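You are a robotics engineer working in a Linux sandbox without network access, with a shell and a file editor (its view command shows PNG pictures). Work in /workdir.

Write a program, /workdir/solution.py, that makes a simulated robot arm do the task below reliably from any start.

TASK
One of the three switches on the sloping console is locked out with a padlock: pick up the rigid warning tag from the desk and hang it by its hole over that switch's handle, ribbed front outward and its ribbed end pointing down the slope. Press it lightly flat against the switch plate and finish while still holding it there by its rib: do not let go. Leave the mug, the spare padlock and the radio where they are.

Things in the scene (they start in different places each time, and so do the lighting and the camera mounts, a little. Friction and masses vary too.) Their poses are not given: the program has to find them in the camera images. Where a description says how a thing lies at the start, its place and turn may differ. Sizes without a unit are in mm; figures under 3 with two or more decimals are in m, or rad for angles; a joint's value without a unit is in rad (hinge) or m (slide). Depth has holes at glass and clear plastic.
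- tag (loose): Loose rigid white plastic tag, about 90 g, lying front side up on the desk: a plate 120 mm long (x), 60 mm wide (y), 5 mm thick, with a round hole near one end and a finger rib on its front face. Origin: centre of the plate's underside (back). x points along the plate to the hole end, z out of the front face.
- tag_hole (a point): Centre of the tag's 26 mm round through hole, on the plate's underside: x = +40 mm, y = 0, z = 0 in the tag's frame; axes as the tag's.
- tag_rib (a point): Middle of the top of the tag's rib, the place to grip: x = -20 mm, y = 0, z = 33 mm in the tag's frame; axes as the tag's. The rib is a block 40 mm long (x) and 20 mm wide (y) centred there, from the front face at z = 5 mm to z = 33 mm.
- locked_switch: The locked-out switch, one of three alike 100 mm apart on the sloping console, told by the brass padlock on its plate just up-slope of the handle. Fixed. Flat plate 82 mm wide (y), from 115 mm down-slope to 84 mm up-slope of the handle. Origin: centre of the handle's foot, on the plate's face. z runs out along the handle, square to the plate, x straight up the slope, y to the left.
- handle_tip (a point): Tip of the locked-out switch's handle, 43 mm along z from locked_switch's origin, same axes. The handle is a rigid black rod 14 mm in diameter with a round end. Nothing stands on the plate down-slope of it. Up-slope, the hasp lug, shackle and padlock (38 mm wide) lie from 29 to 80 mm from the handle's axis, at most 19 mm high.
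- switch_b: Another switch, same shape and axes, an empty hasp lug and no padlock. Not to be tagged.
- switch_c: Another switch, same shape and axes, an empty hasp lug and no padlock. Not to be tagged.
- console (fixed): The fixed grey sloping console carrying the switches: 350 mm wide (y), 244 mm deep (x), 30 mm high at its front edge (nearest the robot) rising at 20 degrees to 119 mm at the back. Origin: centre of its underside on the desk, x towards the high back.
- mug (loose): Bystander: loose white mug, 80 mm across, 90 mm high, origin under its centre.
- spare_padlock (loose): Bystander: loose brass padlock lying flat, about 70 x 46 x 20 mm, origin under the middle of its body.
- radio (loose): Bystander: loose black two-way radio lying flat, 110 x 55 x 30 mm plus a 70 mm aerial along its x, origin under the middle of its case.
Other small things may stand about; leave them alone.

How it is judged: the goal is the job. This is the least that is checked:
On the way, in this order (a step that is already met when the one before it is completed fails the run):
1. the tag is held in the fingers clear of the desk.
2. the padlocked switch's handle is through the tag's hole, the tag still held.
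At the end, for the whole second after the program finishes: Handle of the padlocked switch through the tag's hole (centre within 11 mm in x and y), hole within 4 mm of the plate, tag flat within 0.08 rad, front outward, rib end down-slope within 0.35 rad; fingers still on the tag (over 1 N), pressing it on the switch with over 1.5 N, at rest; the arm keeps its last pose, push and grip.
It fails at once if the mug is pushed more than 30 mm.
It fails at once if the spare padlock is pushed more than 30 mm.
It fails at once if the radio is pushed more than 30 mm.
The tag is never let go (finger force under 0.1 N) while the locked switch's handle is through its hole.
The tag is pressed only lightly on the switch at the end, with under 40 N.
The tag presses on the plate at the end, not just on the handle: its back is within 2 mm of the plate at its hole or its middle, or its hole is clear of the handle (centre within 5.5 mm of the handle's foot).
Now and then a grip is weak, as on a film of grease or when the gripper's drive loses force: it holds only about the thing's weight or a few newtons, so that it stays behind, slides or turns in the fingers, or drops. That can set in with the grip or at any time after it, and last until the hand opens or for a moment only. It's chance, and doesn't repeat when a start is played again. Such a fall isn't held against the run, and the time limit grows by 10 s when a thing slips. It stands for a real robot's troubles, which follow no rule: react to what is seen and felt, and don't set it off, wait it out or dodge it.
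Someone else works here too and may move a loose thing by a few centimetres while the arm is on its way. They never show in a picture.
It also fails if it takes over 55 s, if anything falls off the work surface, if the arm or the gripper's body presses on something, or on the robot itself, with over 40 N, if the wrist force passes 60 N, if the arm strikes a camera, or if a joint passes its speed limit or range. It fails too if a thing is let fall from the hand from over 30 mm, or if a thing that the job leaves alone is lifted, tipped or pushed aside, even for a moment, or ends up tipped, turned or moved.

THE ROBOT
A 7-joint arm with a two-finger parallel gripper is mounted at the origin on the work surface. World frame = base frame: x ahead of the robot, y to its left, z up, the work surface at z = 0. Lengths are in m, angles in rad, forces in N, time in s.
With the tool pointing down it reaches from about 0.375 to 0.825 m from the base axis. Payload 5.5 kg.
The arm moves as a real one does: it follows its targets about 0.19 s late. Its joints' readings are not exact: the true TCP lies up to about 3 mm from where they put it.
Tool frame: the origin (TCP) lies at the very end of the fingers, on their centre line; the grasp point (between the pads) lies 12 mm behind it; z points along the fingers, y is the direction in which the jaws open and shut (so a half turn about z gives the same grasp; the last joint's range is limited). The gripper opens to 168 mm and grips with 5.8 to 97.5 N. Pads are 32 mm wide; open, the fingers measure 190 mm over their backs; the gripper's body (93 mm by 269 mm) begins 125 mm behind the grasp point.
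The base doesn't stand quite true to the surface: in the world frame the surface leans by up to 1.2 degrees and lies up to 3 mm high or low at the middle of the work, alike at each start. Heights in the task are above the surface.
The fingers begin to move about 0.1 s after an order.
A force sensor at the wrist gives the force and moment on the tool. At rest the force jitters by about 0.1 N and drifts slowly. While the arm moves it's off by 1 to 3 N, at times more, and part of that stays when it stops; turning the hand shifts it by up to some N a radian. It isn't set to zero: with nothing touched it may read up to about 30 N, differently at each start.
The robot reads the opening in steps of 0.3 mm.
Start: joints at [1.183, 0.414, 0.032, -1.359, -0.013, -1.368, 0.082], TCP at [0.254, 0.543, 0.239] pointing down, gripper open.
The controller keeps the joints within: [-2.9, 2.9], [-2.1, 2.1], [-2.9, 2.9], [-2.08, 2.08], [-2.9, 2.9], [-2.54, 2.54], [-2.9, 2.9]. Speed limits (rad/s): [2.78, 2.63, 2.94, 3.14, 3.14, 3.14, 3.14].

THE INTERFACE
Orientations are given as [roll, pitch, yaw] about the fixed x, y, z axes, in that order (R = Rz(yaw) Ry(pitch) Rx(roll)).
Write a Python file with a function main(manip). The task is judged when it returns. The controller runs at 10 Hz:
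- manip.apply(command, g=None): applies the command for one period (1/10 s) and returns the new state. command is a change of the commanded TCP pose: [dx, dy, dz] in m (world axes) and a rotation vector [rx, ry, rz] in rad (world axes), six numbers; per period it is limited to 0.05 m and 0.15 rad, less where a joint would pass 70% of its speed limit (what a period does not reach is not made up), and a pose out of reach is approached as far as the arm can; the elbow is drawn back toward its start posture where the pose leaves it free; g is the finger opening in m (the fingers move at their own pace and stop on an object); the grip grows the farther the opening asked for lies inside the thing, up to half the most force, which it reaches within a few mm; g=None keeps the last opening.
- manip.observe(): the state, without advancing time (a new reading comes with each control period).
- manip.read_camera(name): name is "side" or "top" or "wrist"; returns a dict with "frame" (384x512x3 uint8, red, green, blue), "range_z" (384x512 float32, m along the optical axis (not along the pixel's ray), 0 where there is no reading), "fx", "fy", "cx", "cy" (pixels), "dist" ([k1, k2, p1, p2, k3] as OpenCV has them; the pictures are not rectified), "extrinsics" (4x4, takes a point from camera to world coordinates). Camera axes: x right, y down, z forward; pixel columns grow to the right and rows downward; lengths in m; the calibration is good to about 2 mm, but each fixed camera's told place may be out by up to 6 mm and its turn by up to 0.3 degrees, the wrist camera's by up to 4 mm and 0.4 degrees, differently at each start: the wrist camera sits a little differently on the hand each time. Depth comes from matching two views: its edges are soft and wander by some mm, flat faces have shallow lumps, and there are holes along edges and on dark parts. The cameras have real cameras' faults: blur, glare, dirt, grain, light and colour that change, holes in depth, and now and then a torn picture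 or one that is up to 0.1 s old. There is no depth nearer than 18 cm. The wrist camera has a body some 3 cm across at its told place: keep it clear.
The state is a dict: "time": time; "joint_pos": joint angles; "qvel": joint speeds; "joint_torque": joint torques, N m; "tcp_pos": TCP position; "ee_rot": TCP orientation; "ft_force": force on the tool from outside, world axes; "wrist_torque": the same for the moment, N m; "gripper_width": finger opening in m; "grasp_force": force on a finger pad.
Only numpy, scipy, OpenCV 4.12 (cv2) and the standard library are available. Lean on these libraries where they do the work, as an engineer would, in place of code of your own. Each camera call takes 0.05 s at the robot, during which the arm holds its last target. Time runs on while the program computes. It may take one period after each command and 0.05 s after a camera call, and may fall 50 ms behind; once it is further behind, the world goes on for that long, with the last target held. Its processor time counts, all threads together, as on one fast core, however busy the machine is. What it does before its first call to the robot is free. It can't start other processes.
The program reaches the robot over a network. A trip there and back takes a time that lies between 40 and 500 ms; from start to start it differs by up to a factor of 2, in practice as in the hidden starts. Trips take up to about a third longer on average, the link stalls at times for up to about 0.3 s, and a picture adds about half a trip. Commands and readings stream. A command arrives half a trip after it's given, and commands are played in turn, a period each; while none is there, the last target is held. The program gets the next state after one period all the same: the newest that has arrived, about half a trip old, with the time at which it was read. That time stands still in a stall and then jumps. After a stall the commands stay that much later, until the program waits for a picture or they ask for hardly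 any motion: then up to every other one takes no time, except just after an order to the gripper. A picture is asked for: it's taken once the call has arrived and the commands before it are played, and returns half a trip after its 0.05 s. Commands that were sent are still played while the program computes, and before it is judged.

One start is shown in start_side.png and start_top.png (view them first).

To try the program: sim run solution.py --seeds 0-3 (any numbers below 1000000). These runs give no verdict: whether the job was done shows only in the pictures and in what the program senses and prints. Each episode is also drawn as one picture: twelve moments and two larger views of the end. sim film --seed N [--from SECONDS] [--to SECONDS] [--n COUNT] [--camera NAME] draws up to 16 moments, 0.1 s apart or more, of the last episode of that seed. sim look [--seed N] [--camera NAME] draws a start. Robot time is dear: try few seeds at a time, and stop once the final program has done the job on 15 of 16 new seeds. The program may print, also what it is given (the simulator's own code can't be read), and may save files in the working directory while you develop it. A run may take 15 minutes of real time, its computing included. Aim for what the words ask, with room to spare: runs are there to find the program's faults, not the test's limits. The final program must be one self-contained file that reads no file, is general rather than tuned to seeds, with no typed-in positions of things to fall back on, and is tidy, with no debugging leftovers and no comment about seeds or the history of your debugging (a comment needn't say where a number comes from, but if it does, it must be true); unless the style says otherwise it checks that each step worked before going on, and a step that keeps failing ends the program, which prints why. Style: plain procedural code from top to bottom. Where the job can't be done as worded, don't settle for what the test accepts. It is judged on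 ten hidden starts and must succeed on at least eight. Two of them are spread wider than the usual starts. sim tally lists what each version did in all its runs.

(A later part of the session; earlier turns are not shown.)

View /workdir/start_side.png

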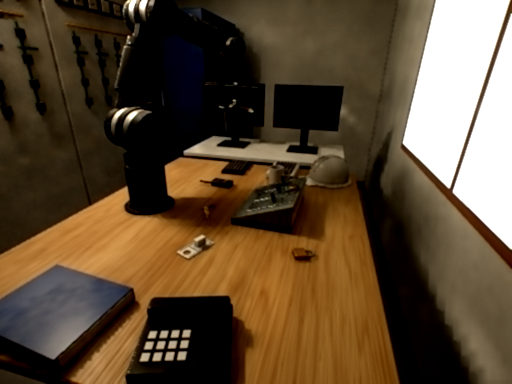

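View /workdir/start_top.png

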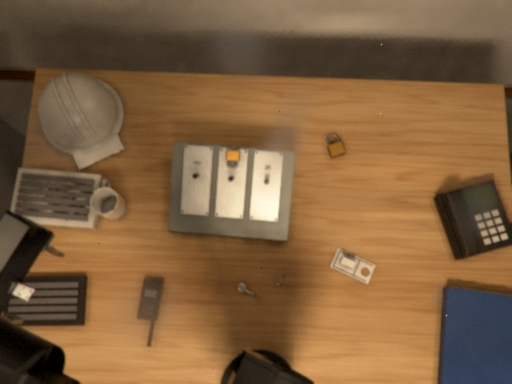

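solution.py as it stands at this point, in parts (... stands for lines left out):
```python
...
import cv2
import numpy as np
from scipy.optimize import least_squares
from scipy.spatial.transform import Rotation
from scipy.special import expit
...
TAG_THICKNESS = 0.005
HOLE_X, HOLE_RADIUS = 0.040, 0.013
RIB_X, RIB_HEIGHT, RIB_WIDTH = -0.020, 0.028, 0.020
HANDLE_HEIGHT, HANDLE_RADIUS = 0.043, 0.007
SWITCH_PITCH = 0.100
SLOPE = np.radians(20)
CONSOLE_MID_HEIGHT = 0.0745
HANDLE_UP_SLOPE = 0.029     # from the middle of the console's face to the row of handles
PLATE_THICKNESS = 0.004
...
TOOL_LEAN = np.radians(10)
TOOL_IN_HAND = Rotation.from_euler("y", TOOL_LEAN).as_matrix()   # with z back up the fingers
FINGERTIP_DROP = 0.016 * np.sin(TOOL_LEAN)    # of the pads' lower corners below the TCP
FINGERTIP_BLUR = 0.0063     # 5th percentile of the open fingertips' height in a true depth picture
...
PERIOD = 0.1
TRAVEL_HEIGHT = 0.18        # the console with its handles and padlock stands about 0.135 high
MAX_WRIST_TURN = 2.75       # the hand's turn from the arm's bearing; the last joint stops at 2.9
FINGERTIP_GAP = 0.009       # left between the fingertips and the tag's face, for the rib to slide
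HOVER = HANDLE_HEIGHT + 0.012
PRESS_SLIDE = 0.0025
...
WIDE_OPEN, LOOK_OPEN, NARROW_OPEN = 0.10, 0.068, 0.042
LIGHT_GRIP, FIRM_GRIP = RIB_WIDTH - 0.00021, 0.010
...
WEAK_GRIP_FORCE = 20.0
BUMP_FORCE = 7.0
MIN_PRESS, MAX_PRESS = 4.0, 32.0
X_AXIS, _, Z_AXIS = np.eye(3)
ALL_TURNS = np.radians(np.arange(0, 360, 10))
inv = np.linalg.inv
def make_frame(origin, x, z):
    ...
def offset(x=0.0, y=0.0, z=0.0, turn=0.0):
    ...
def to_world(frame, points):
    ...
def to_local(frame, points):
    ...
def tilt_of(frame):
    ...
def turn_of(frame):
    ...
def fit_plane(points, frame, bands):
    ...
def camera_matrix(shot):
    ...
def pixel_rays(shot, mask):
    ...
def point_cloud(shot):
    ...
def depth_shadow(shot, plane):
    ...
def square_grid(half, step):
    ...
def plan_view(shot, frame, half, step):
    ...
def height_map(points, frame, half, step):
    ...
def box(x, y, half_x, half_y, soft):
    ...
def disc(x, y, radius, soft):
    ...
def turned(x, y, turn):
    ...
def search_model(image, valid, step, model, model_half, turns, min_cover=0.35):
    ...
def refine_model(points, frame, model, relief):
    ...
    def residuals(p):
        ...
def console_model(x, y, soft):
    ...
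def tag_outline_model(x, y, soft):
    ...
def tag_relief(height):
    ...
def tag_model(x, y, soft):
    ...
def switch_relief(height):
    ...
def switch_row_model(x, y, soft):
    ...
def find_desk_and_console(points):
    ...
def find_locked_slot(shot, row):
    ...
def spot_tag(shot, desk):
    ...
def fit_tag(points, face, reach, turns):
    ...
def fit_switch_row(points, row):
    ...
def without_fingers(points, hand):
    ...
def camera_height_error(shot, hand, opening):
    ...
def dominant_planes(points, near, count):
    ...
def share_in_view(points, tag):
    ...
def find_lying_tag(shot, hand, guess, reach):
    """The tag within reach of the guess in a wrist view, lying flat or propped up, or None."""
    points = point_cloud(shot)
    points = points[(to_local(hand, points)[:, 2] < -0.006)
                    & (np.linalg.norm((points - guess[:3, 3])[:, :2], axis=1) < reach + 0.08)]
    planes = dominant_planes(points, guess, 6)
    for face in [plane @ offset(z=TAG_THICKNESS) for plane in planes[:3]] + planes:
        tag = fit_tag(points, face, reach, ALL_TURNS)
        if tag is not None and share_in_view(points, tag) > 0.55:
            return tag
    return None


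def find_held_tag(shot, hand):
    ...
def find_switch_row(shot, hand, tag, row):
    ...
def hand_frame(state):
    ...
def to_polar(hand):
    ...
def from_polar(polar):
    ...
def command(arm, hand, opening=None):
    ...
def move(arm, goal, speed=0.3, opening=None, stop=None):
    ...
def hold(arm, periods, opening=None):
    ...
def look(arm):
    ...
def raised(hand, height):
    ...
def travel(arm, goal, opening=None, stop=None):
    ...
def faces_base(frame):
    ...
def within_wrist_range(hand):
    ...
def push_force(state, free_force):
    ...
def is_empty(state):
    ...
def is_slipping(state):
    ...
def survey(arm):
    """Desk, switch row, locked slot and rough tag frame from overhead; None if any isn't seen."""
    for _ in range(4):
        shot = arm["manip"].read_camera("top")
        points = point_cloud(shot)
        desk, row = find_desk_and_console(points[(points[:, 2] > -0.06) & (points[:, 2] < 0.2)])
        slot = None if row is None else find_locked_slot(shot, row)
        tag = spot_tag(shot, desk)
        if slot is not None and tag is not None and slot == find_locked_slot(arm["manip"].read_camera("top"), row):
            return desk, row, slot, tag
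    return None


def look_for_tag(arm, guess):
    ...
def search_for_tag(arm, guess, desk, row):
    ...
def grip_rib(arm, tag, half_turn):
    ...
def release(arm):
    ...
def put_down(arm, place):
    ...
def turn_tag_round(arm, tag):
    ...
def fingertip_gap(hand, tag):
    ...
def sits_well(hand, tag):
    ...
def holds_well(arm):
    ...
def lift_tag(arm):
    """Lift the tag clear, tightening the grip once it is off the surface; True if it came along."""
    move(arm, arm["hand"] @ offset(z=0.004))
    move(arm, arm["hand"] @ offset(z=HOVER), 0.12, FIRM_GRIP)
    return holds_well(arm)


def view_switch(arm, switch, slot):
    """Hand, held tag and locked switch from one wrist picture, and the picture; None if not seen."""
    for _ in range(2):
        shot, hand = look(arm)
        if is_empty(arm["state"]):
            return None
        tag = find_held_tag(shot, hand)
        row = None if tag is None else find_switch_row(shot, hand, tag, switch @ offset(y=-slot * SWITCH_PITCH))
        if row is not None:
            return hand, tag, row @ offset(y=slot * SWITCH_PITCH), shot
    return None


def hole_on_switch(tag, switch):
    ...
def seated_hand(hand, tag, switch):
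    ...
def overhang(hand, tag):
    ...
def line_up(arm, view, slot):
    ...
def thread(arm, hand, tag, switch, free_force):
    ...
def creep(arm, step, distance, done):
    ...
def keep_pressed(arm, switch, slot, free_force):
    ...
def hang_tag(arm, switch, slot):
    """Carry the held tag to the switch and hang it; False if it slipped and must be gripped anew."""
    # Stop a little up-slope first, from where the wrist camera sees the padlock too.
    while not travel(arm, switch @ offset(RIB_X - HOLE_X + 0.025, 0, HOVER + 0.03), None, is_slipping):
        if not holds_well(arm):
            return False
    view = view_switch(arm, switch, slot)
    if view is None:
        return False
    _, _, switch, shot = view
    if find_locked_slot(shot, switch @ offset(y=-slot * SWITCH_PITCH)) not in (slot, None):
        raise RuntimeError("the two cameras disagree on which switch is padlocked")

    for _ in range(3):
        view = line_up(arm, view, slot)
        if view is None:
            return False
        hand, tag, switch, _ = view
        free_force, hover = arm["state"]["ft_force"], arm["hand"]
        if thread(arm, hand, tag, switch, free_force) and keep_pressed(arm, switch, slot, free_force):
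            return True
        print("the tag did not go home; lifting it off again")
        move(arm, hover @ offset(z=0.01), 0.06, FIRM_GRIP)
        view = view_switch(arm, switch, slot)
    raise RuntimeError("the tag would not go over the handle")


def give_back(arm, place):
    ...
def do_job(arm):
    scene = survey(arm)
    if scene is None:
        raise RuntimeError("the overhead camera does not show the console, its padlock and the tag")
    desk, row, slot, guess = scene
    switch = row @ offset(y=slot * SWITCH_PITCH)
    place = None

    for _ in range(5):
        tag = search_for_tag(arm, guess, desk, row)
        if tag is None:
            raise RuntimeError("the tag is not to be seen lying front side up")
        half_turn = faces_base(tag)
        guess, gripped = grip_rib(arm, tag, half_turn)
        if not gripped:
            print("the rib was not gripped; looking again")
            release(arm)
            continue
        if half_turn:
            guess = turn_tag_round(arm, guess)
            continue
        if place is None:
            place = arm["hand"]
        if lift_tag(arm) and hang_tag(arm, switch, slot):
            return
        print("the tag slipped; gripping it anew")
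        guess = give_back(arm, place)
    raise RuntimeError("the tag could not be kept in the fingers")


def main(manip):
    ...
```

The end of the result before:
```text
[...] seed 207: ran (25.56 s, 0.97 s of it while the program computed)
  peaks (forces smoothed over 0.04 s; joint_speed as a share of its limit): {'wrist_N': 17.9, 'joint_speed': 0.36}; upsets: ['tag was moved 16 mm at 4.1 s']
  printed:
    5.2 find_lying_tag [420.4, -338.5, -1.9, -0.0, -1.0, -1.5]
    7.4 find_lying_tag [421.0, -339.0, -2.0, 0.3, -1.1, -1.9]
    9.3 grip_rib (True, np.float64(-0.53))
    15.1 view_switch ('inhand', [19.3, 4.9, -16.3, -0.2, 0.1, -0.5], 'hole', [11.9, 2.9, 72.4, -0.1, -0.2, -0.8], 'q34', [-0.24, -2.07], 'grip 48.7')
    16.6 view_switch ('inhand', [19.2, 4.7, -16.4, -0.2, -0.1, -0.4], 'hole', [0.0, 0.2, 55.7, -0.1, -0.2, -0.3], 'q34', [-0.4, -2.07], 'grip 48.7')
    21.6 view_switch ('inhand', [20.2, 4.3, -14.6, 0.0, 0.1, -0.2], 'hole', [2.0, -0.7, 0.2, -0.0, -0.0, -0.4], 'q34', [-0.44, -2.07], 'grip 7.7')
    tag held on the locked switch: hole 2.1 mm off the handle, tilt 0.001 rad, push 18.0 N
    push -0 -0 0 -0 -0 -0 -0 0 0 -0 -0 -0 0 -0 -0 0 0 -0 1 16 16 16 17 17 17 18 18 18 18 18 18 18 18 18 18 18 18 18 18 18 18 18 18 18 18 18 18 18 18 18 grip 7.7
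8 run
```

```bash
cd /workdir; python3 - <<'E'
s=open('solution.py').read()
def rep(a,b):
    global s
    assert s.count(a)==1,(s.count(a),a); s=s.replace(a,b)
rep("share_in_view(points, tag) > 0.55","share_in_view(points, tag) > 0.6")
rep('''    while not travel(arm, switch @ offset(RIB_X - HOLE_X + 0.025, 0, HOVER + 0.03), None, is_slipping):
        if not holds_well(arm):
            return False
''','''    if not carry(arm, switch @ offset(RIB_X - HOLE_X + 0.025, 0, HOVER + 0.03)):
        return False
''')
rep('''def view_switch(''','''def carry(arm, goal):
    """Travel with the tag, stopping to check it whenever the grip falters; False if it slipped."""
    for _ in range(3):
        if travel(arm, goal, None, is_slipping):
            return True
        if not holds_well(arm):
            break
    return False


def view_switch(''')
rep('''        if slot is not None and tag is not None and slot == find_locked_slot(arm["manip"].read_camera("top"), row):
            return desk, row, slot, tag
''','''        if slot is None or tag is None:
            continue
        if slot == find_locked_slot(arm["manip"].read_camera("top"), row):
            return desk, row, slot, tag
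''')
rep('''        row = None if tag is None else find_switch_row(shot, hand, tag, switch @ offset(y=-slot * SWITCH_PITCH))
''','''        if tag is None:
            continue
        row = find_switch_row(shot, hand, tag, switch @ offset(y=-slot * SWITCH_PITCH))
''')
rep("some 15 N","15 to 20 N")
open('solution.py','w').write(s)
E
cat solution.py; awk 'length>110' solution.py
```

```text
"""Hang the warning tag over the handle of the padlocked switch and hold it pressed there.

Lengths are in m. Frames are 4x4 matrices into the world. The "hand" frame lies at the TCP and
has the axes of a properly held tag. The tool leans from the hand's z toward its x, the side of
the wrist camera and the tag's hole, which keeps the wrist within reach at a console near the base.

The arm is too stiff to set a light push by position, so the push is set by the grip: for the
last millimetres the rib is held lightly and slides in the pads at a force of 15 to 20 N.
"""
import cv2
import numpy as np
from scipy.optimize import least_squares
from scipy.spatial.transform import Rotation
from scipy.special import expit

# Shapes of the things.
TAG_THICKNESS = 0.005
HOLE_X, HOLE_RADIUS = 0.040, 0.013
RIB_X, RIB_HEIGHT, RIB_WIDTH = -0.020, 0.028, 0.020
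HANDLE_HEIGHT, HANDLE_RADIUS = 0.043, 0.007
SWITCH_PITCH = 0.100
SLOPE = np.radians(20)
CONSOLE_MID_HEIGHT = 0.0745
HANDLE_UP_SLOPE = 0.029     # from the middle of the console's face to the row of handles
PLATE_THICKNESS = 0.004

# The gripper.
TOOL_LEAN = np.radians(10)
TOOL_IN_HAND = Rotation.from_euler("y", TOOL_LEAN).as_matrix()   # with z back up the fingers
FINGERTIP_DROP = 0.016 * np.sin(TOOL_LEAN)    # of the pads' lower corners below the TCP
FINGERTIP_BLUR = 0.0063     # 5th percentile of the open fingertips' height in a true depth picture

# Motion.
PERIOD = 0.1
TRAVEL_HEIGHT = 0.18        # the console with its handles and padlock stands about 0.135 high
MAX_WRIST_TURN = 2.75       # the hand's turn from the arm's bearing; the last joint stops at 2.9
FINGERTIP_GAP = 0.009       # left between the fingertips and the tag's face, for the rib to slide
HOVER = HANDLE_HEIGHT + 0.012
PRESS_SLIDE = 0.0025

# Finger openings. The grip grows by about 37 N per mm asked for inside the rib.
WIDE_OPEN, LOOK_OPEN, NARROW_OPEN = 0.10, 0.068, 0.042
LIGHT_GRIP, FIRM_GRIP = RIB_WIDTH - 0.00021, 0.010

# Forces, N.
WEAK_GRIP_FORCE = 20.0
BUMP_FORCE = 7.0
MIN_PRESS, MAX_PRESS = 4.0, 32.0

X_AXIS, _, Z_AXIS = np.eye(3)
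ALL_TURNS = np.radians(np.arange(0, 360, 10))
inv = np.linalg.inv


# ---------------------------------------------------------------- geometry

def make_frame(origin, x, z):
    z = z / np.linalg.norm(z)
    x = x - (x @ z) * z
    x = x / np.linalg.norm(x)
    frame = np.eye(4)
    frame[:3] = np.column_stack([x, np.cross(z, x), z, origin])
    return frame


def offset(x=0.0, y=0.0, z=0.0, turn=0.0):
    return make_frame([x, y, z], np.array([np.cos(turn), np.sin(turn), 0.0]), Z_AXIS)


def to_world(frame, points):
    return points @ frame[:3, :3].T + frame[:3, 3]


def to_local(frame, points):
    return (points - frame[:3, 3]) @ frame[:3, :3]


def tilt_of(frame):
    return np.arccos(np.clip(frame[2, 2], -1, 1))


def turn_of(frame):
    return np.arctan2(frame[1, 0], frame[0, 0])


def fit_plane(points, frame, bands):
    """Lay the frame's xy plane into the points that lie within ever narrower bands of it."""
    for band in bands:
        near = points[np.abs(to_local(frame, points)[:, 2]) < band]
        if len(near) < 30:
            break
        normal = np.linalg.eigh(np.cov(near.T))[1][:, 0]
        normal *= np.sign(normal @ frame[:3, 2])
        origin = frame[:3, 3] - normal * ((frame[:3, 3] - near.mean(0)) @ normal)
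        frame = make_frame(origin, frame[:3, 0], normal)
    return frame


# ---------------------------------------------------------------- pictures

def camera_matrix(shot):
    return np.array([[shot["fx"], 0, shot["cx"]], [0, shot["fy"], shot["cy"]], [0, 0, 1]])


def pixel_rays(shot, mask):
    """World directions, per metre of depth, of every other pixel of the mask, and their depths."""
    rows, cols = np.nonzero(mask)
    keep = (rows + cols) % 2 == 0
    rows, cols = rows[keep], cols[keep]
    if not len(rows):
        return np.zeros((0, 3)), np.zeros(0)
    pixels = np.column_stack([cols, rows]).astype(np.float32)[:, None]
    rays = cv2.undistortPoints(pixels, camera_matrix(shot), np.asarray(shot["dist"], float))[:, 0]
    rays = np.column_stack([rays, np.ones(len(rays))]) @ shot["extrinsics"][:3, :3].T
    return rays, shot["range_z"][rows, cols]


def point_cloud(shot):
    rays, depth = pixel_rays(shot, shot["range_z"] > 0)
    return shot["extrinsics"][:3, 3] + rays * depth[:, None]


def depth_shadow(shot, plane):
    """The pixels without a depth, as points on the given frame's xy plane."""
    rays, _ = pixel_rays(shot, shot["range_z"] <= 0)
    eye = shot["extrinsics"][:3, 3]
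    depth = ((plane[:3, 3] - eye) @ plane[:3, 2]) / np.minimum(rays @ plane[:3, 2], -1e-3)
    return eye + rays * depth[:, None]


def square_grid(half, step):
    ticks = np.arange(-round(half / step), round(half / step) + 1) * step
    return np.meshgrid(ticks, ticks)


def plan_view(shot, frame, half, step):
    """The colour picture resampled on a square of the frame's xy plane (black where unseen)."""
    x, y = square_grid(half, step)
    seen = to_local(shot["extrinsics"], to_world(frame, np.dstack([x, y, 0 * x])))
    pixels = cv2.projectPoints(seen.reshape(-1, 3), np.zeros(3), np.zeros(3), camera_matrix(shot),
                               np.asarray(shot["dist"], float))[0]
    pixels = pixels.reshape(*x.shape, 2).astype(np.float32)
    return cv2.remap(shot["frame"], pixels, None, cv2.INTER_LINEAR).astype(np.float32)


def height_map(points, frame, half, step):
    """Mean height over the frame's xy plane per cell, and which cells hold any point."""
    local = to_local(frame, points)
    size = 2 * round(half / step) + 1
    cell = np.round(local[:, :2] / step).astype(int) + size // 2
    inside = ((cell >= 0) & (cell < size)).all(1)
    index = cell[inside, 1] * size + cell[inside, 0]
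    count = np.bincount(index, minlength=size * size).reshape(size, size)
    total = np.bincount(index, local[inside, 2], size * size).reshape(size, size)
    return total / np.maximum(count, 1), count > 0


# ---------------------------------------------------------------- shape matching
# A model maps (x, y) to (expected value, weight); `soft` is the width of its edges.

def box(x, y, half_x, half_y, soft):
    return expit((half_x - np.abs(x)) / soft) * expit((half_y - np.abs(y)) / soft)


def disc(x, y, radius, soft):
    return expit((radius - np.hypot(x, y)) / soft)


def turned(x, y, turn):
    return np.cos(turn) * x + np.sin(turn) * y, np.cos(turn) * y - np.sin(turn) * x


def search_model(image, valid, step, model, model_half, turns, min_cover=0.35):
    """Best placement of the model on a map: (mean squared error, frame from the map's middle)."""
    x, y = square_grid(model_half, step)
    valid = valid.astype(np.float32)
    image = image.astype(np.float32) * valid
    middle = (image.shape[0] - x.shape[0]) // 2
    best_error, best = np.inf, np.eye(4)
    for turn in turns:
        value, weight = model(*turned(x, y, turn), step / 3)
        weight = weight / weight.sum()
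        squares, cross, expected, cover = (
            cv2.matchTemplate(a, b.astype(np.float32), cv2.TM_CCORR)
            for a, b in ((image ** 2, weight), (image, weight * value),
                         (valid, weight * value ** 2), (valid, weight)))
        errors = np.where(cover > min_cover, (squares - 2 * cross + expected) / np.maximum(cover, 0.01), 1e3)
        error, _, (col, row), _ = cv2.minMaxLoc(errors)
        if error < best_error:
            best_error, best = error, offset((col - middle) * step, (row - middle) * step, 0, turn)
    return best_error, best


def refine_model(points, frame, model, relief):
    """Slide and turn the frame in its plane until the model fits the points' relief."""
    x, y, z = to_local(frame, points).T
    weight = model(x, y, 0.001)[1]
    keep = np.nonzero(weight > 0.1)[0]
    if len(keep) < 100:
        return frame
    keep = keep[::1 + len(keep) // 6000]
    x, y, seen, weight = x[keep], y[keep], relief(z[keep]), np.sqrt(weight[keep])

    def residuals(p):
        return weight * (model(*turned(x - p[0], y - p[1], p[2]), 0.0008)[0] - seen)

    p = least_squares(residuals, np.zeros(3), x_scale=[0.001, 0.001, 0.02], loss="soft_l1",
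                      max_nfev=12, ftol=1e-4).x
    return frame @ offset(p[0], p[1], 0, p[2])


def console_model(x, y, soft):
    height = box(x, y, 0.122, 0.175, soft) * (CONSOLE_MID_HEIGHT + x * np.tan(SLOPE))
    return height, box(x, y, 0.14, 0.2, soft)


def tag_outline_model(x, y, soft):
    hole = disc(x - HOLE_X, y, HOLE_RADIUS, soft)
    return box(x, y, 0.06, 0.03, soft) - hole, box(x, y, 0.07, 0.04, soft) + 2 * hole


def tag_relief(height):
    """Heights over the tag's front face, scaled so that both its edge and its rib count."""
    return np.clip(height / TAG_THICKNESS, -1, 0) + np.clip(height / RIB_HEIGHT, 0, 1)


def tag_model(x, y, soft):
    rib = box(x - RIB_X, y, 0.02, RIB_WIDTH / 2, soft)
    return tag_outline_model(x, y, soft)[0] - 1 + rib, box(x, y, 0.07, 0.04, soft)


def switch_relief(height):
    """Heights over the switch plates, scaled so that both their edges and the handles count."""
    return np.clip(height / PLATE_THICKNESS, -1, 0) + 3 * np.clip(height / HANDLE_HEIGHT, 0, 1)


def switch_row_model(x, y, soft):
    """The three switches about the middle one's handle; lugs and padlock carry no weight."""
    across = y - SWITCH_PITCH * np.clip(np.round(y / SWITCH_PITCH), -1, 1)
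    plates = box(x + 0.0155, across, 0.0995, 0.041, soft)
    handles = disc(x, across, HANDLE_RADIUS, soft)
    weight = box(x + 0.015, y, 0.11, 0.155, soft) * (1 - box(x - 0.058, across, 0.036, 0.026, soft))
    return plates - 1 + 2.8 * handles, weight


# ---------------------------------------------------------------- finding things

def find_desk_and_console(points):
    """The desk's plane, and a frame on the switch plates at the middle handle's foot."""
    desk = fit_plane(points[::4], offset(0.5), [0.03, 0.015, 0.01, 0.008])
    console = desk
    for half, step, turns in ((0.72, 0.012, np.arange(-90, 91, 6)), (0.28, 0.004, np.arange(-4, 5))):
        heights, valid = height_map(points, console, half, step)
        error, place = search_model(np.clip(heights, 0, 0.14), valid, step, console_model, 0.25,
                                    np.radians(turns))
        console = console @ place
    if np.sqrt(error) > 0.025:
        return desk, None
    normal = np.array([-np.sin(SLOPE), 0, np.cos(SLOPE)])
    face = console @ make_frame([0, 0, CONSOLE_MID_HEIGHT], X_AXIS, normal)
    return desk, face @ offset(HANDLE_UP_SLOPE, 0, PLATE_THICKNESS)


def find_locked_slot(shot, row):
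    """Which switch (-1, 0 or 1 along the row's y) has a raised brass thing up-slope, or None."""
    points, scores = point_cloud(shot), []
    for slot in (-1, 0, 1):
        spot = row @ offset(0.06, slot * SWITCH_PITCH)
        view = plan_view(shot, spot @ offset(z=0.015), 0.022, 0.002)
        red, blue = view[..., 0], view[..., 2]
        brass = np.percentile((red - blue) / (red + blue + 20), 70)
        x, y, z = to_local(spot, points).T
        heights = z[(np.abs(x) < 0.018) & (np.abs(y) < 0.018) & (np.abs(z) < 0.03)]
        height = np.percentile(heights, 70) if len(heights) > 10 else 0.0
        scores.append(brass / 0.3 + height / 0.02)
    second, first = np.sort(scores)[1:]
    return int(np.argmax(scores)) - 1 if first - second > 0.3 else None


def spot_tag(shot, desk):
    """Rough frame of the tag on the desk, from its white outline in the overhead picture, or None."""
    half, step = 0.75, 0.005
    heights, valid = height_map(point_cloud(shot), desk, half, step)
    valid = valid.astype(float)
    level = np.abs(cv2.blur(heights * valid, (5, 5))) < 0.025 * cv2.blur(valid, (5, 5))
    if not level.any():
        return None
    view = plan_view(shot, desk @ offset(z=TAG_THICKNESS), half, step)
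    blueness = np.clip(128 * (view[..., 2] + 3) / (view[..., 0] + 3), 1, 255).astype(np.uint8)
    wood = cv2.medianBlur(np.where(level, blueness, np.uint8(np.median(blueness[level]))), 31)
    # Glare lowers the contrast between white and wood, so try a low one too.
    fits = [search_model(np.clip((blueness / wood - 1) / contrast, 0, 1), level, step,
                         tag_outline_model, 0.08, ALL_TURNS, min_cover=0.75) for contrast in (0.5, 0.2)]
    error, place = min(fits, key=lambda fit: fit[0])
    return desk @ place if error < 0.13 else None


def fit_tag(points, face, reach, turns):
    """Frame of the tag whose front face is in about the given plane, or None if it isn't there."""
    step = 0.003
    heights, valid = height_map(points, face, 0.081 + reach, step)
    face = face @ search_model(tag_relief(heights), valid, step, tag_model, 0.081, turns)[1]
    points = points[(np.abs(to_local(face, points)) < [0.08, 0.05, 0.3]).all(1)]
    for bands in ([0.004, 0.002], [0.002]):
        x, y, _ = to_local(face, points).T
        face = fit_plane(points[np.abs(tag_model(x, y, 0.002)[0]) < 0.15], face, bands)
        face = refine_model(points, face, tag_model, tag_relief)
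    x, y, z = to_local(face, points).T
    value, weight = tag_model(x, y, 0.001)
    on_face = np.abs(z) < 0.0025
    parts = (on_face[np.abs(value) < 0.1], np.abs(z[value > 0.9] - RIB_HEIGHT) < 0.005,
             ~on_face[(value < -0.9) & (weight > 0.5)])
    if any(len(part) < 25 or part.mean() < 0.6 for part in parts):
        return None
    return face @ offset(z=-TAG_THICKNESS)


def fit_switch_row(points, row):
    """The row frame fitted to a wrist view, or None if the plates aren't where it says."""
    local = to_local(row, points)
    points = points[(np.abs(local) < [0.15, 0.19, 0.3]).all(1)]
    for reach in (0.03, 0.0):
        x, y, z = to_local(row, points).T
        value, weight = switch_row_model(x, y, 0.003)
        on_plates = (np.abs(value) < 0.1) & (weight > 0.5)
        if on_plates.sum() < 500:
            return None
        row = row @ offset(z=np.median(z[on_plates]))
        row = fit_plane(points[on_plates], row, [0.008, 0.003, 0.0015])
        if reach:
            heights, valid = height_map(points, row, 0.165 + reach, 0.003)
            row = row @ search_model(switch_relief(heights), valid, 0.003, switch_row_model, 0.165,
                                     np.radians(np.arange(-8, 9, 2)), min_cover=0.1)[1]
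        row = refine_model(points, row, switch_row_model, switch_relief)
    x, y, z = to_local(row, points).T
    value, weight = switch_row_model(x, y, 0.001)
    misfit = np.abs(value - switch_relief(z))[weight > 0.5] > 0.5
    on_handles = z[value > 1.5]
    handles_fit = len(on_handles) < 10 or np.median(on_handles) > HANDLE_HEIGHT / 2
    return row if handles_fit and len(misfit) > 500 and misfit.mean() < 0.12 else None


def without_fingers(points, hand):
    x, y, z = (to_local(hand, points) @ TOOL_IN_HAND).T
    return points[~((np.abs(x) < 0.022 + 0.3 * z) & (np.abs(y) > 0.008) & (z > -0.002))]


def camera_height_error(shot, hand, opening):
    """How far up the tool's axis the wrist camera misplaces things, judged by the open fingertips."""
< truncated lines 350-495 >
...gap[:3, :3]).magnitude() < 0.012:
            return shot, hand
    # Motion that the controller could not follow is never made up: go on from where the hand is.
    arm["hand"] = hand
    return shot, hand


def raised(hand, height):
    """The hand frame lifted straight up to at least the given height."""
    return offset(z=max(0.0, height - hand[2, 3])) @ hand


def travel(arm, goal, opening=None, stop=None):
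    """Go up, across above everything on the desk, and down to the goal."""
    route = [(raised(arm["hand"], TRAVEL_HEIGHT), 0.25), (raised(goal, TRAVEL_HEIGHT), 0.35), (goal, 0.15)]
    for point, speed in route:
        if not np.allclose(point, arm["hand"], atol=1e-3) and not move(arm, point, speed, opening, stop):
            return False
    return True


def faces_base(frame):
    """Whether the frame's x points so nearly at the base that the wrist can't turn to it."""
    return abs(to_polar(frame)[5]) > MAX_WRIST_TURN


def within_wrist_range(hand):
    polar = to_polar(hand)
    polar[5] = np.clip(polar[5], -MAX_WRIST_TURN, MAX_WRIST_TURN)
    return from_polar(polar)


def push_force(state, free_force):
    """Force with which the hand pushes along its fingers, given the sensor's reading when free."""
    return (state["ft_force"] - free_force) @ hand_frame(state)[:3, 2]


def is_empty(state):
    return state["gripper_width"] < RIB_WIDTH - 0.004 or state["grasp_force"] < 0.2


def is_slipping(state):
    """Whether a firm grip has lost the tag or its force."""
    return is_empty(state) or state["grasp_force"] < WEAK_GRIP_FORCE


# ---------------------------------------------------------------- the steps of the job

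def survey(arm):
    """Desk, switch row, locked slot and rough tag frame from overhead; None if any isn't seen."""
    for _ in range(4):
        shot = arm["manip"].read_camera("top")
        points = point_cloud(shot)
        desk, row = find_desk_and_console(points[(points[:, 2] > -0.06) & (points[:, 2] < 0.2)])
        slot = None if row is None else find_locked_slot(shot, row)
        tag = spot_tag(shot, desk)
        if slot is None or tag is None:
            continue
        if slot == find_locked_slot(arm["manip"].read_camera("top"), row):
            return desk, row, slot, tag
    return None


def look_for_tag(arm, guess):
    """Look straight down on the guess from travel height; the tag's frame or None."""
    above = offset(*guess[:2, 3], TRAVEL_HEIGHT, turn_of(guess))
    polar = to_polar(above @ offset(turn=np.pi) if faces_base(above) else above)
    polar[0] = np.clip(polar[0], 0.39, 0.8)
    travel(arm, from_polar(polar), WIDE_OPEN)
    return find_lying_tag(*look(arm), guess, 0.15)


def search_for_tag(arm, guess, desk, row):
    """Look where the tag should be, then, with the arm aside, where the overhead camera sees it."""
    places = [guess]
    x, y, _ = to_local(row, guess[:3, 3])
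    if -0.16 < x < 0.16 and abs(y) < 0.2:
        # A tag that falls on the console mostly slides off its front edge.
        places.insert(0, row @ offset(-0.26, y))
    for place in places:
        tag = look_for_tag(arm, place)
        if tag is not None:
            return tag
    travel(arm, arm["home"])
    hold(arm, 3)
    spotted = spot_tag(arm["manip"].read_camera("top"), desk)
    return None if spotted is None else look_for_tag(arm, spotted)


def grip_rib(arm, tag, half_turn):
    """Take the rib in a light grip; returns the tag's frame as last seen and whether it is gripped."""
    grasp = offset(RIB_X, 0, TAG_THICKNESS + FINGERTIP_GAP + FINGERTIP_DROP, np.pi if half_turn else 0.0)
    just_above = grasp @ offset(z=RIB_HEIGHT + 0.005)
    move(arm, raised(within_wrist_range(tag @ just_above), TRAVEL_HEIGHT), opening=LOOK_OPEN)
    for _ in range(3):
        move(arm, within_wrist_range(tag @ just_above), 0.2, LOOK_OPEN)
        shot, hand = look(arm)
        seen = find_lying_tag(shot, hand, tag, 0.06)
        if seen is None:
            continue
        tag = seen
        error = inv(tag @ just_above) @ hand
        if np.linalg.norm(error[:3, 3]) < 0.006 and abs(turn_of(error)) < 0.1:
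            break
    else:
        return tag, False

    free_force = arm["state"]["ft_force"]
    if not move(arm, within_wrist_range(tag @ grasp), 0.04, NARROW_OPEN,
                lambda state: push_force(state, free_force) > BUMP_FORCE):
        return tag, False
    for _ in range(20):
        state = command(arm, arm["hand"], LIGHT_GRIP)
        if state["grasp_force"] > 2.0 and abs(state["gripper_width"] - RIB_WIDTH) < 0.002:
            return tag, True
    return tag, False


def release(arm):
    hold(arm, 4, NARROW_OPEN)
    move(arm, arm["hand"] @ offset(z=0.04), 0.15)


def put_down(arm, place):
    """Lower the hand from just above `place`, loosely enough for the tag to settle flat, and let go."""
    move(arm, place @ offset(z=0.012), 0.06)
    move(arm, place, 0.015, LIGHT_GRIP)
    release(arm)


def turn_tag_round(arm, tag):
    """Turn a tag that points at the base, where the wrist can't face it; returns its new frame."""
    turn = to_polar(tag)[5]
    place = tag @ offset(turn=np.sign(turn) * (MAX_WRIST_TURN - 0.2) - turn)
    hand = place @ inv(tag) @ arm["hand"]
    move(arm, arm["hand"] @ offset(z=0.025), 0.1, FIRM_GRIP)
    move(arm, hand @ offset(z=0.025))
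    put_down(arm, hand)
    return place


def fingertip_gap(hand, tag):
    return to_local(tag, hand[:3, 3])[2] - TAG_THICKNESS - FINGERTIP_DROP


def sits_well(hand, tag):
    """Whether the tag is still square and deep enough in the fingers to be hung."""
    return (tilt_of(inv(hand) @ tag) < 0.2 and fingertip_gap(hand, tag) < 0.015
            and abs(to_local(tag, hand[:3, 3])[0] - RIB_X) < 0.012)


def holds_well(arm):
    """Whether the tag is felt in a firm grip and seen to sit well in it."""
    for _ in range(2):
        shot, hand = look(arm)
        if is_slipping(arm["state"]):
            return False
        tag = find_held_tag(shot, hand)
        if tag is not None:
            return sits_well(hand, tag)
    return False


def lift_tag(arm):
    """Lift the tag clear, tightening the grip once it is off the surface; True if it came along."""
    move(arm, arm["hand"] @ offset(z=0.004))
    move(arm, arm["hand"] @ offset(z=HOVER), 0.12, FIRM_GRIP)
    return holds_well(arm)


def carry(arm, goal):
    """Travel with the tag, stopping to check it whenever the grip falters; False if it slipped."""
    for _ in range(3):
        if travel(arm, goal, None, is_slipping):
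            return True
        if not holds_well(arm):
            break
    return False


def view_switch(arm, switch, slot):
    """Hand, held tag and locked switch from one wrist picture, and the picture; None if not seen."""
    for _ in range(2):
        shot, hand = look(arm)
        if is_empty(arm["state"]):
            return None
        tag = find_held_tag(shot, hand)
        if tag is None:
            continue
        row = find_switch_row(shot, hand, tag, switch @ offset(y=-slot * SWITCH_PITCH))
        if row is not None:
            return hand, tag, row @ offset(y=slot * SWITCH_PITCH), shot
    return None


def hole_on_switch(tag, switch):
    return to_local(switch, to_world(tag, np.array([HOLE_X, 0, 0])))


def seated_hand(hand, tag, switch):
    """The hand frame, square to the plate, at which the hole is on the handle and the tag is flat."""
    hole = to_local(hand, to_world(tag, np.array([HOLE_X, 0, 0])))
    # A tag that has turned in the fingers swings back about the pads as it is pressed flat:
    # aim midway between where its hole is now and where it will be then.
    pads = to_local(tag, to_world(hand, np.array([0, 0, 0.008])))
    return switch @ offset(-(hole[0] + HOLE_X - pads[0]) / 2, -hole[1], to_local(tag, hand[:3, 3])[2])


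def overhang(hand, tag):
    """How much lower than the part under the fingers a tag that has turned in them reaches."""
    pitch = (inv(hand) @ tag)[2, 0]
    return max(-pitch * (0.06 - RIB_X), pitch * (0.06 + RIB_X))


def line_up(arm, view, slot):
    """Bring the hole just over the handle's tip; returns the view from there, or None on a slip."""
    for _ in range(5):
        if view is None or is_slipping(arm["state"]):
            return None
        hand, tag, switch, _ = view
        if not sits_well(hand, tag):
            return None
        goal = seated_hand(hand, tag, switch) @ offset(z=HOVER + overhang(hand, tag))
        error = inv(goal) @ hand
        if np.hypot(*error[:2, 3]) < 0.0025 and tilt_of(error) < 0.02 and abs(turn_of(error)) < 0.03:
            return view
        move(arm, goal, 0.06)
        view = view_switch(arm, switch, slot)
    raise RuntimeError("the hole could not be lined up with the handle")


def thread(arm, hand, tag, switch, free_force):
    """Lower the hole over the handle, then loosen the grip and slide the tag home on the plate."""
    seat = seated_hand(hand, tag, switch)
    slide = np.clip(fingertip_gap(hand, tag) - 0.003, 0.0, PRESS_SLIDE)
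    low = overhang(hand, tag)
    for height, speed, opening, limit in ((low + 0.012, 0.035, FIRM_GRIP, BUMP_FORCE),
                                          (low + 0.003, 0.02, LIGHT_GRIP, MAX_PRESS),
                                          (-slide, 0.004, LIGHT_GRIP, MAX_PRESS)):
        if not move(arm, seat @ offset(z=height), speed, opening,
                    lambda state: is_empty(state) or push_force(state, free_force) > limit):
            return False
    return True


def creep(arm, step, distance, done):
    """Move along the hand's z by `step` a period until `done(state)`, then take back the lag."""
    for _ in range(int(distance / abs(step))):
        if done(command(arm, arm["hand"] @ offset(z=step))):
            command(arm, arm["hand"] @ offset(z=-3 * step))
            return


def keep_pressed(arm, switch, slot, free_force):
    """Check that the tag is home and pressed steadily, and mend the push if it isn't."""
    for attempt in range(5):
        view = view_switch(arm, switch, slot)
        if view is None:
            return False
        hand, tag, switch, _ = view
        hole, lie = hole_on_switch(tag, switch), inv(switch) @ tag
        if np.hypot(*hole[:2]) > 0.008 or hole[2] > 0.02 or abs(turn_of(lie)) > 0.2:
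            return False
        states = hold(arm, 9)
        if is_empty(states[-1]):
            return False
        forces = [push_force(state, free_force) for state in states]
        flat = hole[2] < 0.0015 and tilt_of(lie) < 0.04
        room = fingertip_gap(hand, tag) - 0.0025
        if flat and MIN_PRESS < min(forces) and max(forces) < MAX_PRESS and states[-1]["grasp_force"] > 1.5:
            print(f"tag held on the locked switch: hole {1000 * np.hypot(*hole[:2]):.1f} mm off the "
                  f"handle, tilt {tilt_of(lie):.3f} rad, push {forces[-1]:.1f} N")
            return True
        if forces[-1] >= MAX_PRESS:
            creep(arm, 0.00006, 0.003, lambda state: push_force(state, free_force) < 0.75 * MAX_PRESS)
        elif not flat:
            move(arm, arm["hand"] @ offset(z=-max(hole[2], 0.0) - np.clip(room, 0.0, 0.0015)), 0.003)
        elif attempt == 0 and room > 0.0005:
            move(arm, arm["hand"] @ offset(z=-min(room, 0.0012)), 0.002)
        else:
            # The pads don't carry the push: slide down the rib and press with the fingertips.
            if room > 0.0005:
                move(arm, arm["hand"] @ offset(z=-room), 0.004)
            command(arm, arm["hand"], FIRM_GRIP)
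            creep(arm, -0.000035, 0.006, lambda state: push_force(state, free_force) > MIN_PRESS + 3)
    raise RuntimeError("the tag is on the handle, but a steady light push could not be set")


def hang_tag(arm, switch, slot):
    """Carry the held tag to the switch and hang it; False if it slipped and must be gripped anew."""
    # Stop a little up-slope first, from where the wrist camera sees the padlock too.
    if not carry(arm, switch @ offset(RIB_X - HOLE_X + 0.025, 0, HOVER + 0.03)):
        return False
    view = view_switch(arm, switch, slot)
    if view is None:
        return False
    _, _, switch, shot = view
    if find_locked_slot(shot, switch @ offset(y=-slot * SWITCH_PITCH)) not in (slot, None):
        raise RuntimeError("the two cameras disagree on which switch is padlocked")

    for _ in range(3):
        view = line_up(arm, view, slot)
        if view is None:
            return False
        hand, tag, switch, _ = view
        free_force, hover = arm["state"]["ft_force"], arm["hand"]
        if thread(arm, hand, tag, switch, free_force) and keep_pressed(arm, switch, slot, free_force):
            return True
        print("the tag did not go home; lifting it off again")
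        move(arm, hover @ offset(z=0.01), 0.06, FIRM_GRIP)
        view = view_switch(arm, switch, slot)
    raise RuntimeError("the tag would not go over the handle")


def give_back(arm, place):
    """Return a badly held tag to the desk; returns where to look for it, even if it falls on the way."""
    over = place @ offset(z=HOVER)
    if not is_empty(arm["state"]):
        near = np.linalg.norm(arm["hand"][:3, 3] - over[:3, 3]) < 0.02
        if near or travel(arm, over, None, is_empty):
            put_down(arm, place)
            return place @ offset(-RIB_X)
    return hand_frame(arm["state"]) @ offset(-RIB_X)


def do_job(arm):
    scene = survey(arm)
    if scene is None:
        raise RuntimeError("the overhead camera does not show the console, its padlock and the tag")
    desk, row, slot, guess = scene
    switch = row @ offset(y=slot * SWITCH_PITCH)
    place = None

    for _ in range(5):
        tag = search_for_tag(arm, guess, desk, row)
        if tag is None:
            raise RuntimeError("the tag is not to be seen lying front side up")
        half_turn = faces_base(tag)
        guess, gripped = grip_rib(arm, tag, half_turn)
        if not gripped:
            print("the rib was not gripped; looking again")
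            release(arm)
            continue
        if half_turn:
            guess = turn_tag_round(arm, guess)
            continue
        if place is None:
            place = arm["hand"]
        if lift_tag(arm) and hang_tag(arm, switch, slot):
            return
        print("the tag slipped; gripping it anew")
        guess = give_back(arm, place)
    raise RuntimeError("the tag could not be kept in the fingers")


def main(manip):
    state = manip.observe()
    hand = hand_frame(state)
    shot = manip.read_camera("wrist")
    mount = inv(hand) @ shot["extrinsics"]
    correction = -camera_height_error(shot, hand, state["gripper_width"]) * TOOL_IN_HAND[:, 2]
    arm = {"manip": manip, "state": state, "hand": hand, "home": hand,
           "told_mount": mount, "true_mount": offset(*correction) @ mount}
    try:
        do_job(arm)
    except RuntimeError as reason:
        print("giving up:", reason)
```

```bash
cd /workdir; sed -i 's/move(arm, place @ offset(z=0.012), 0.06)/move(arm, place @ offset(z=0.018), 0.06)/; s/move(arm, place, 0.015, LIGHT_GRIP)/move(arm, place, 0.02, LIGHT_GRIP)/; s/# 5th percentile of the open fingertips. height in a true depth picture/# 5th percentile of the open fingertips'"'"' height, seen by a camera set true/' solution.py; grep -n "FINGERTIP_BLUR =" solution.py; cat solution.py wrap.py > dev.py; sim run dev.py --seeds 128,112 | grep -v "find_locked\|camera_h"
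```

```text
31:FINGERTIP_BLUR = 0.0063     # 5th percentile of the open fingertips' height, seen by a camera set true
seed 128: ran (39.08 s, 1.11 s of it while the program computed)
  peaks (forces smoothed over 0.04 s; joint_speed as a share of its limit): {'wrist_N': 18.35, 'joint_speed': 0.52}
  printed:
    4.9 find_lying_tag [478.9, -299.3, -0.8, -1.4, -1.4, 132.2]
    7.1 find_lying_tag [478.7, -299.8, -0.9, -1.5, -0.9, 132.7]
    8.9 grip_rib (True, np.float64(0.25))
    18.5 find_lying_tag [476.7, -296.4, -0.9, -0.8, 0.1, 113.5]
    20.7 find_lying_tag [477.3, -296.0, -1.0, -0.9, -0.5, 113.3]
    22.5 grip_rib (True, np.float64(-2.3))
    24.4 lift_tag True
    28.5 view_switch ('inhand', [18.0, 0.4, -16.9, -0.0, 0.2, -0.7], 'hole', [20.6, 5.9, 72.3, -0.3, 0.1, -2.0], 'q34', [-0.2, -1.52], 'grip 48.8')
    30.1 view_switch ('inhand', [17.9, 0.3, -16.8, -0.0, 0.3, -0.6], 'hole', [0.5, -0.0, 55.7, 0.0, 0.2, -0.5], 'q34', [-0.16, -1.6], 'grip 48.8')
    34.4 thread True
    35.0 view_switch ('inhand', [18.2, -0.6, -15.1, 0.0, 0.2, -0.0], 'hole', [1.4, -0.5, 0.2, 0.0, 0.1, -0.3], 'q34', [-0.09, -1.62], 'grip 7.7')
    tag held on the locked switch: hole 1.4 mm off the handle, tilt 0.002 rad, push 17.9 N
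    push 0 0 0 0 -0 -0 0 0 0 0 -0 0 0 0 0 0 0 16 19 18 18 18 18 18 18 18 20 20 20 20 18 19 18 18 18 18 18 18 18 18 18 19 18 18 18 18 19 18 18 18 grip 7.7
seed 112: ran (38.48 s, 1.01 s of it while the program computed)
  peaks (forces smoothed over 0.04 s; joint_speed as a share of its limit): {'wrist_N': 18.95, 'joint_speed': 0.39}
  printed:
    4.4 find_lying_tag [522.9, -201.0, 0.2, -1.4, -0.2, 160.7]
    6.5 find_lying_tag [523.5, -201.6, -0.1, -1.4, -0.4, 160.2]
    8.3 grip_rib (True, np.float64(0.03))
    16.9 find_lying_tag [523.0, -200.4, 0.0, 1.6, -0.6, -166.9]
    19.0 find_lying_tag [523.7, -200.2, -0.3, 1.5, -0.4, -167.1]
    20.8 grip_rib (True, np.float64(2.35))
    22.6 lift_tag True
    28.1 view_switch ('inhand', [19.0, 0.2, -16.7, -0.1, 0.3, 0.1], 'hole', [18.4, 9.9, 72.2, -0.2, -0.0, -1.9], 'q34', [0.1, -1.78], 'grip 48.7')
    29.6 view_switch ('inhand', [18.8, -0.1, -16.7, 0.0, 0.2, 0.1], 'hole', [-1.3, -0.7, 55.3, -0.0, 0.2, -0.1], 'q34', [0.01, -1.82], 'grip 48.7')
    33.9 thread True
    34.6 view_switch ('inhand', [19.7, -1.0, -15.1, -0.0, 0.4, 0.5], 'hole', [1.8, -0.4, 0.1, -0.0, 0.3, 0.5], 'q34', [-0.11, -1.79], 'grip 7.7')
    tag held on the locked switch: hole 1.8 mm off the handle, tilt 0.005 rad, push 17.2 N
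    push 0 -0 -0 -0 -0 0 0 0 -0 -0 0 0 0 -0 0 -0 0 12 16 16 15 16 16 16 16 16 17 17 17 17 17 17 17 18 17 17 17 17 17 17 17 17 18 17 17 17 17 17 17 17 grip 7.7
seed 112 drawn, picture: /workdir/pics/film_49_112.png
seed 128 drawn, picture: /workdir/pics/film_49_128.png
2 run
```

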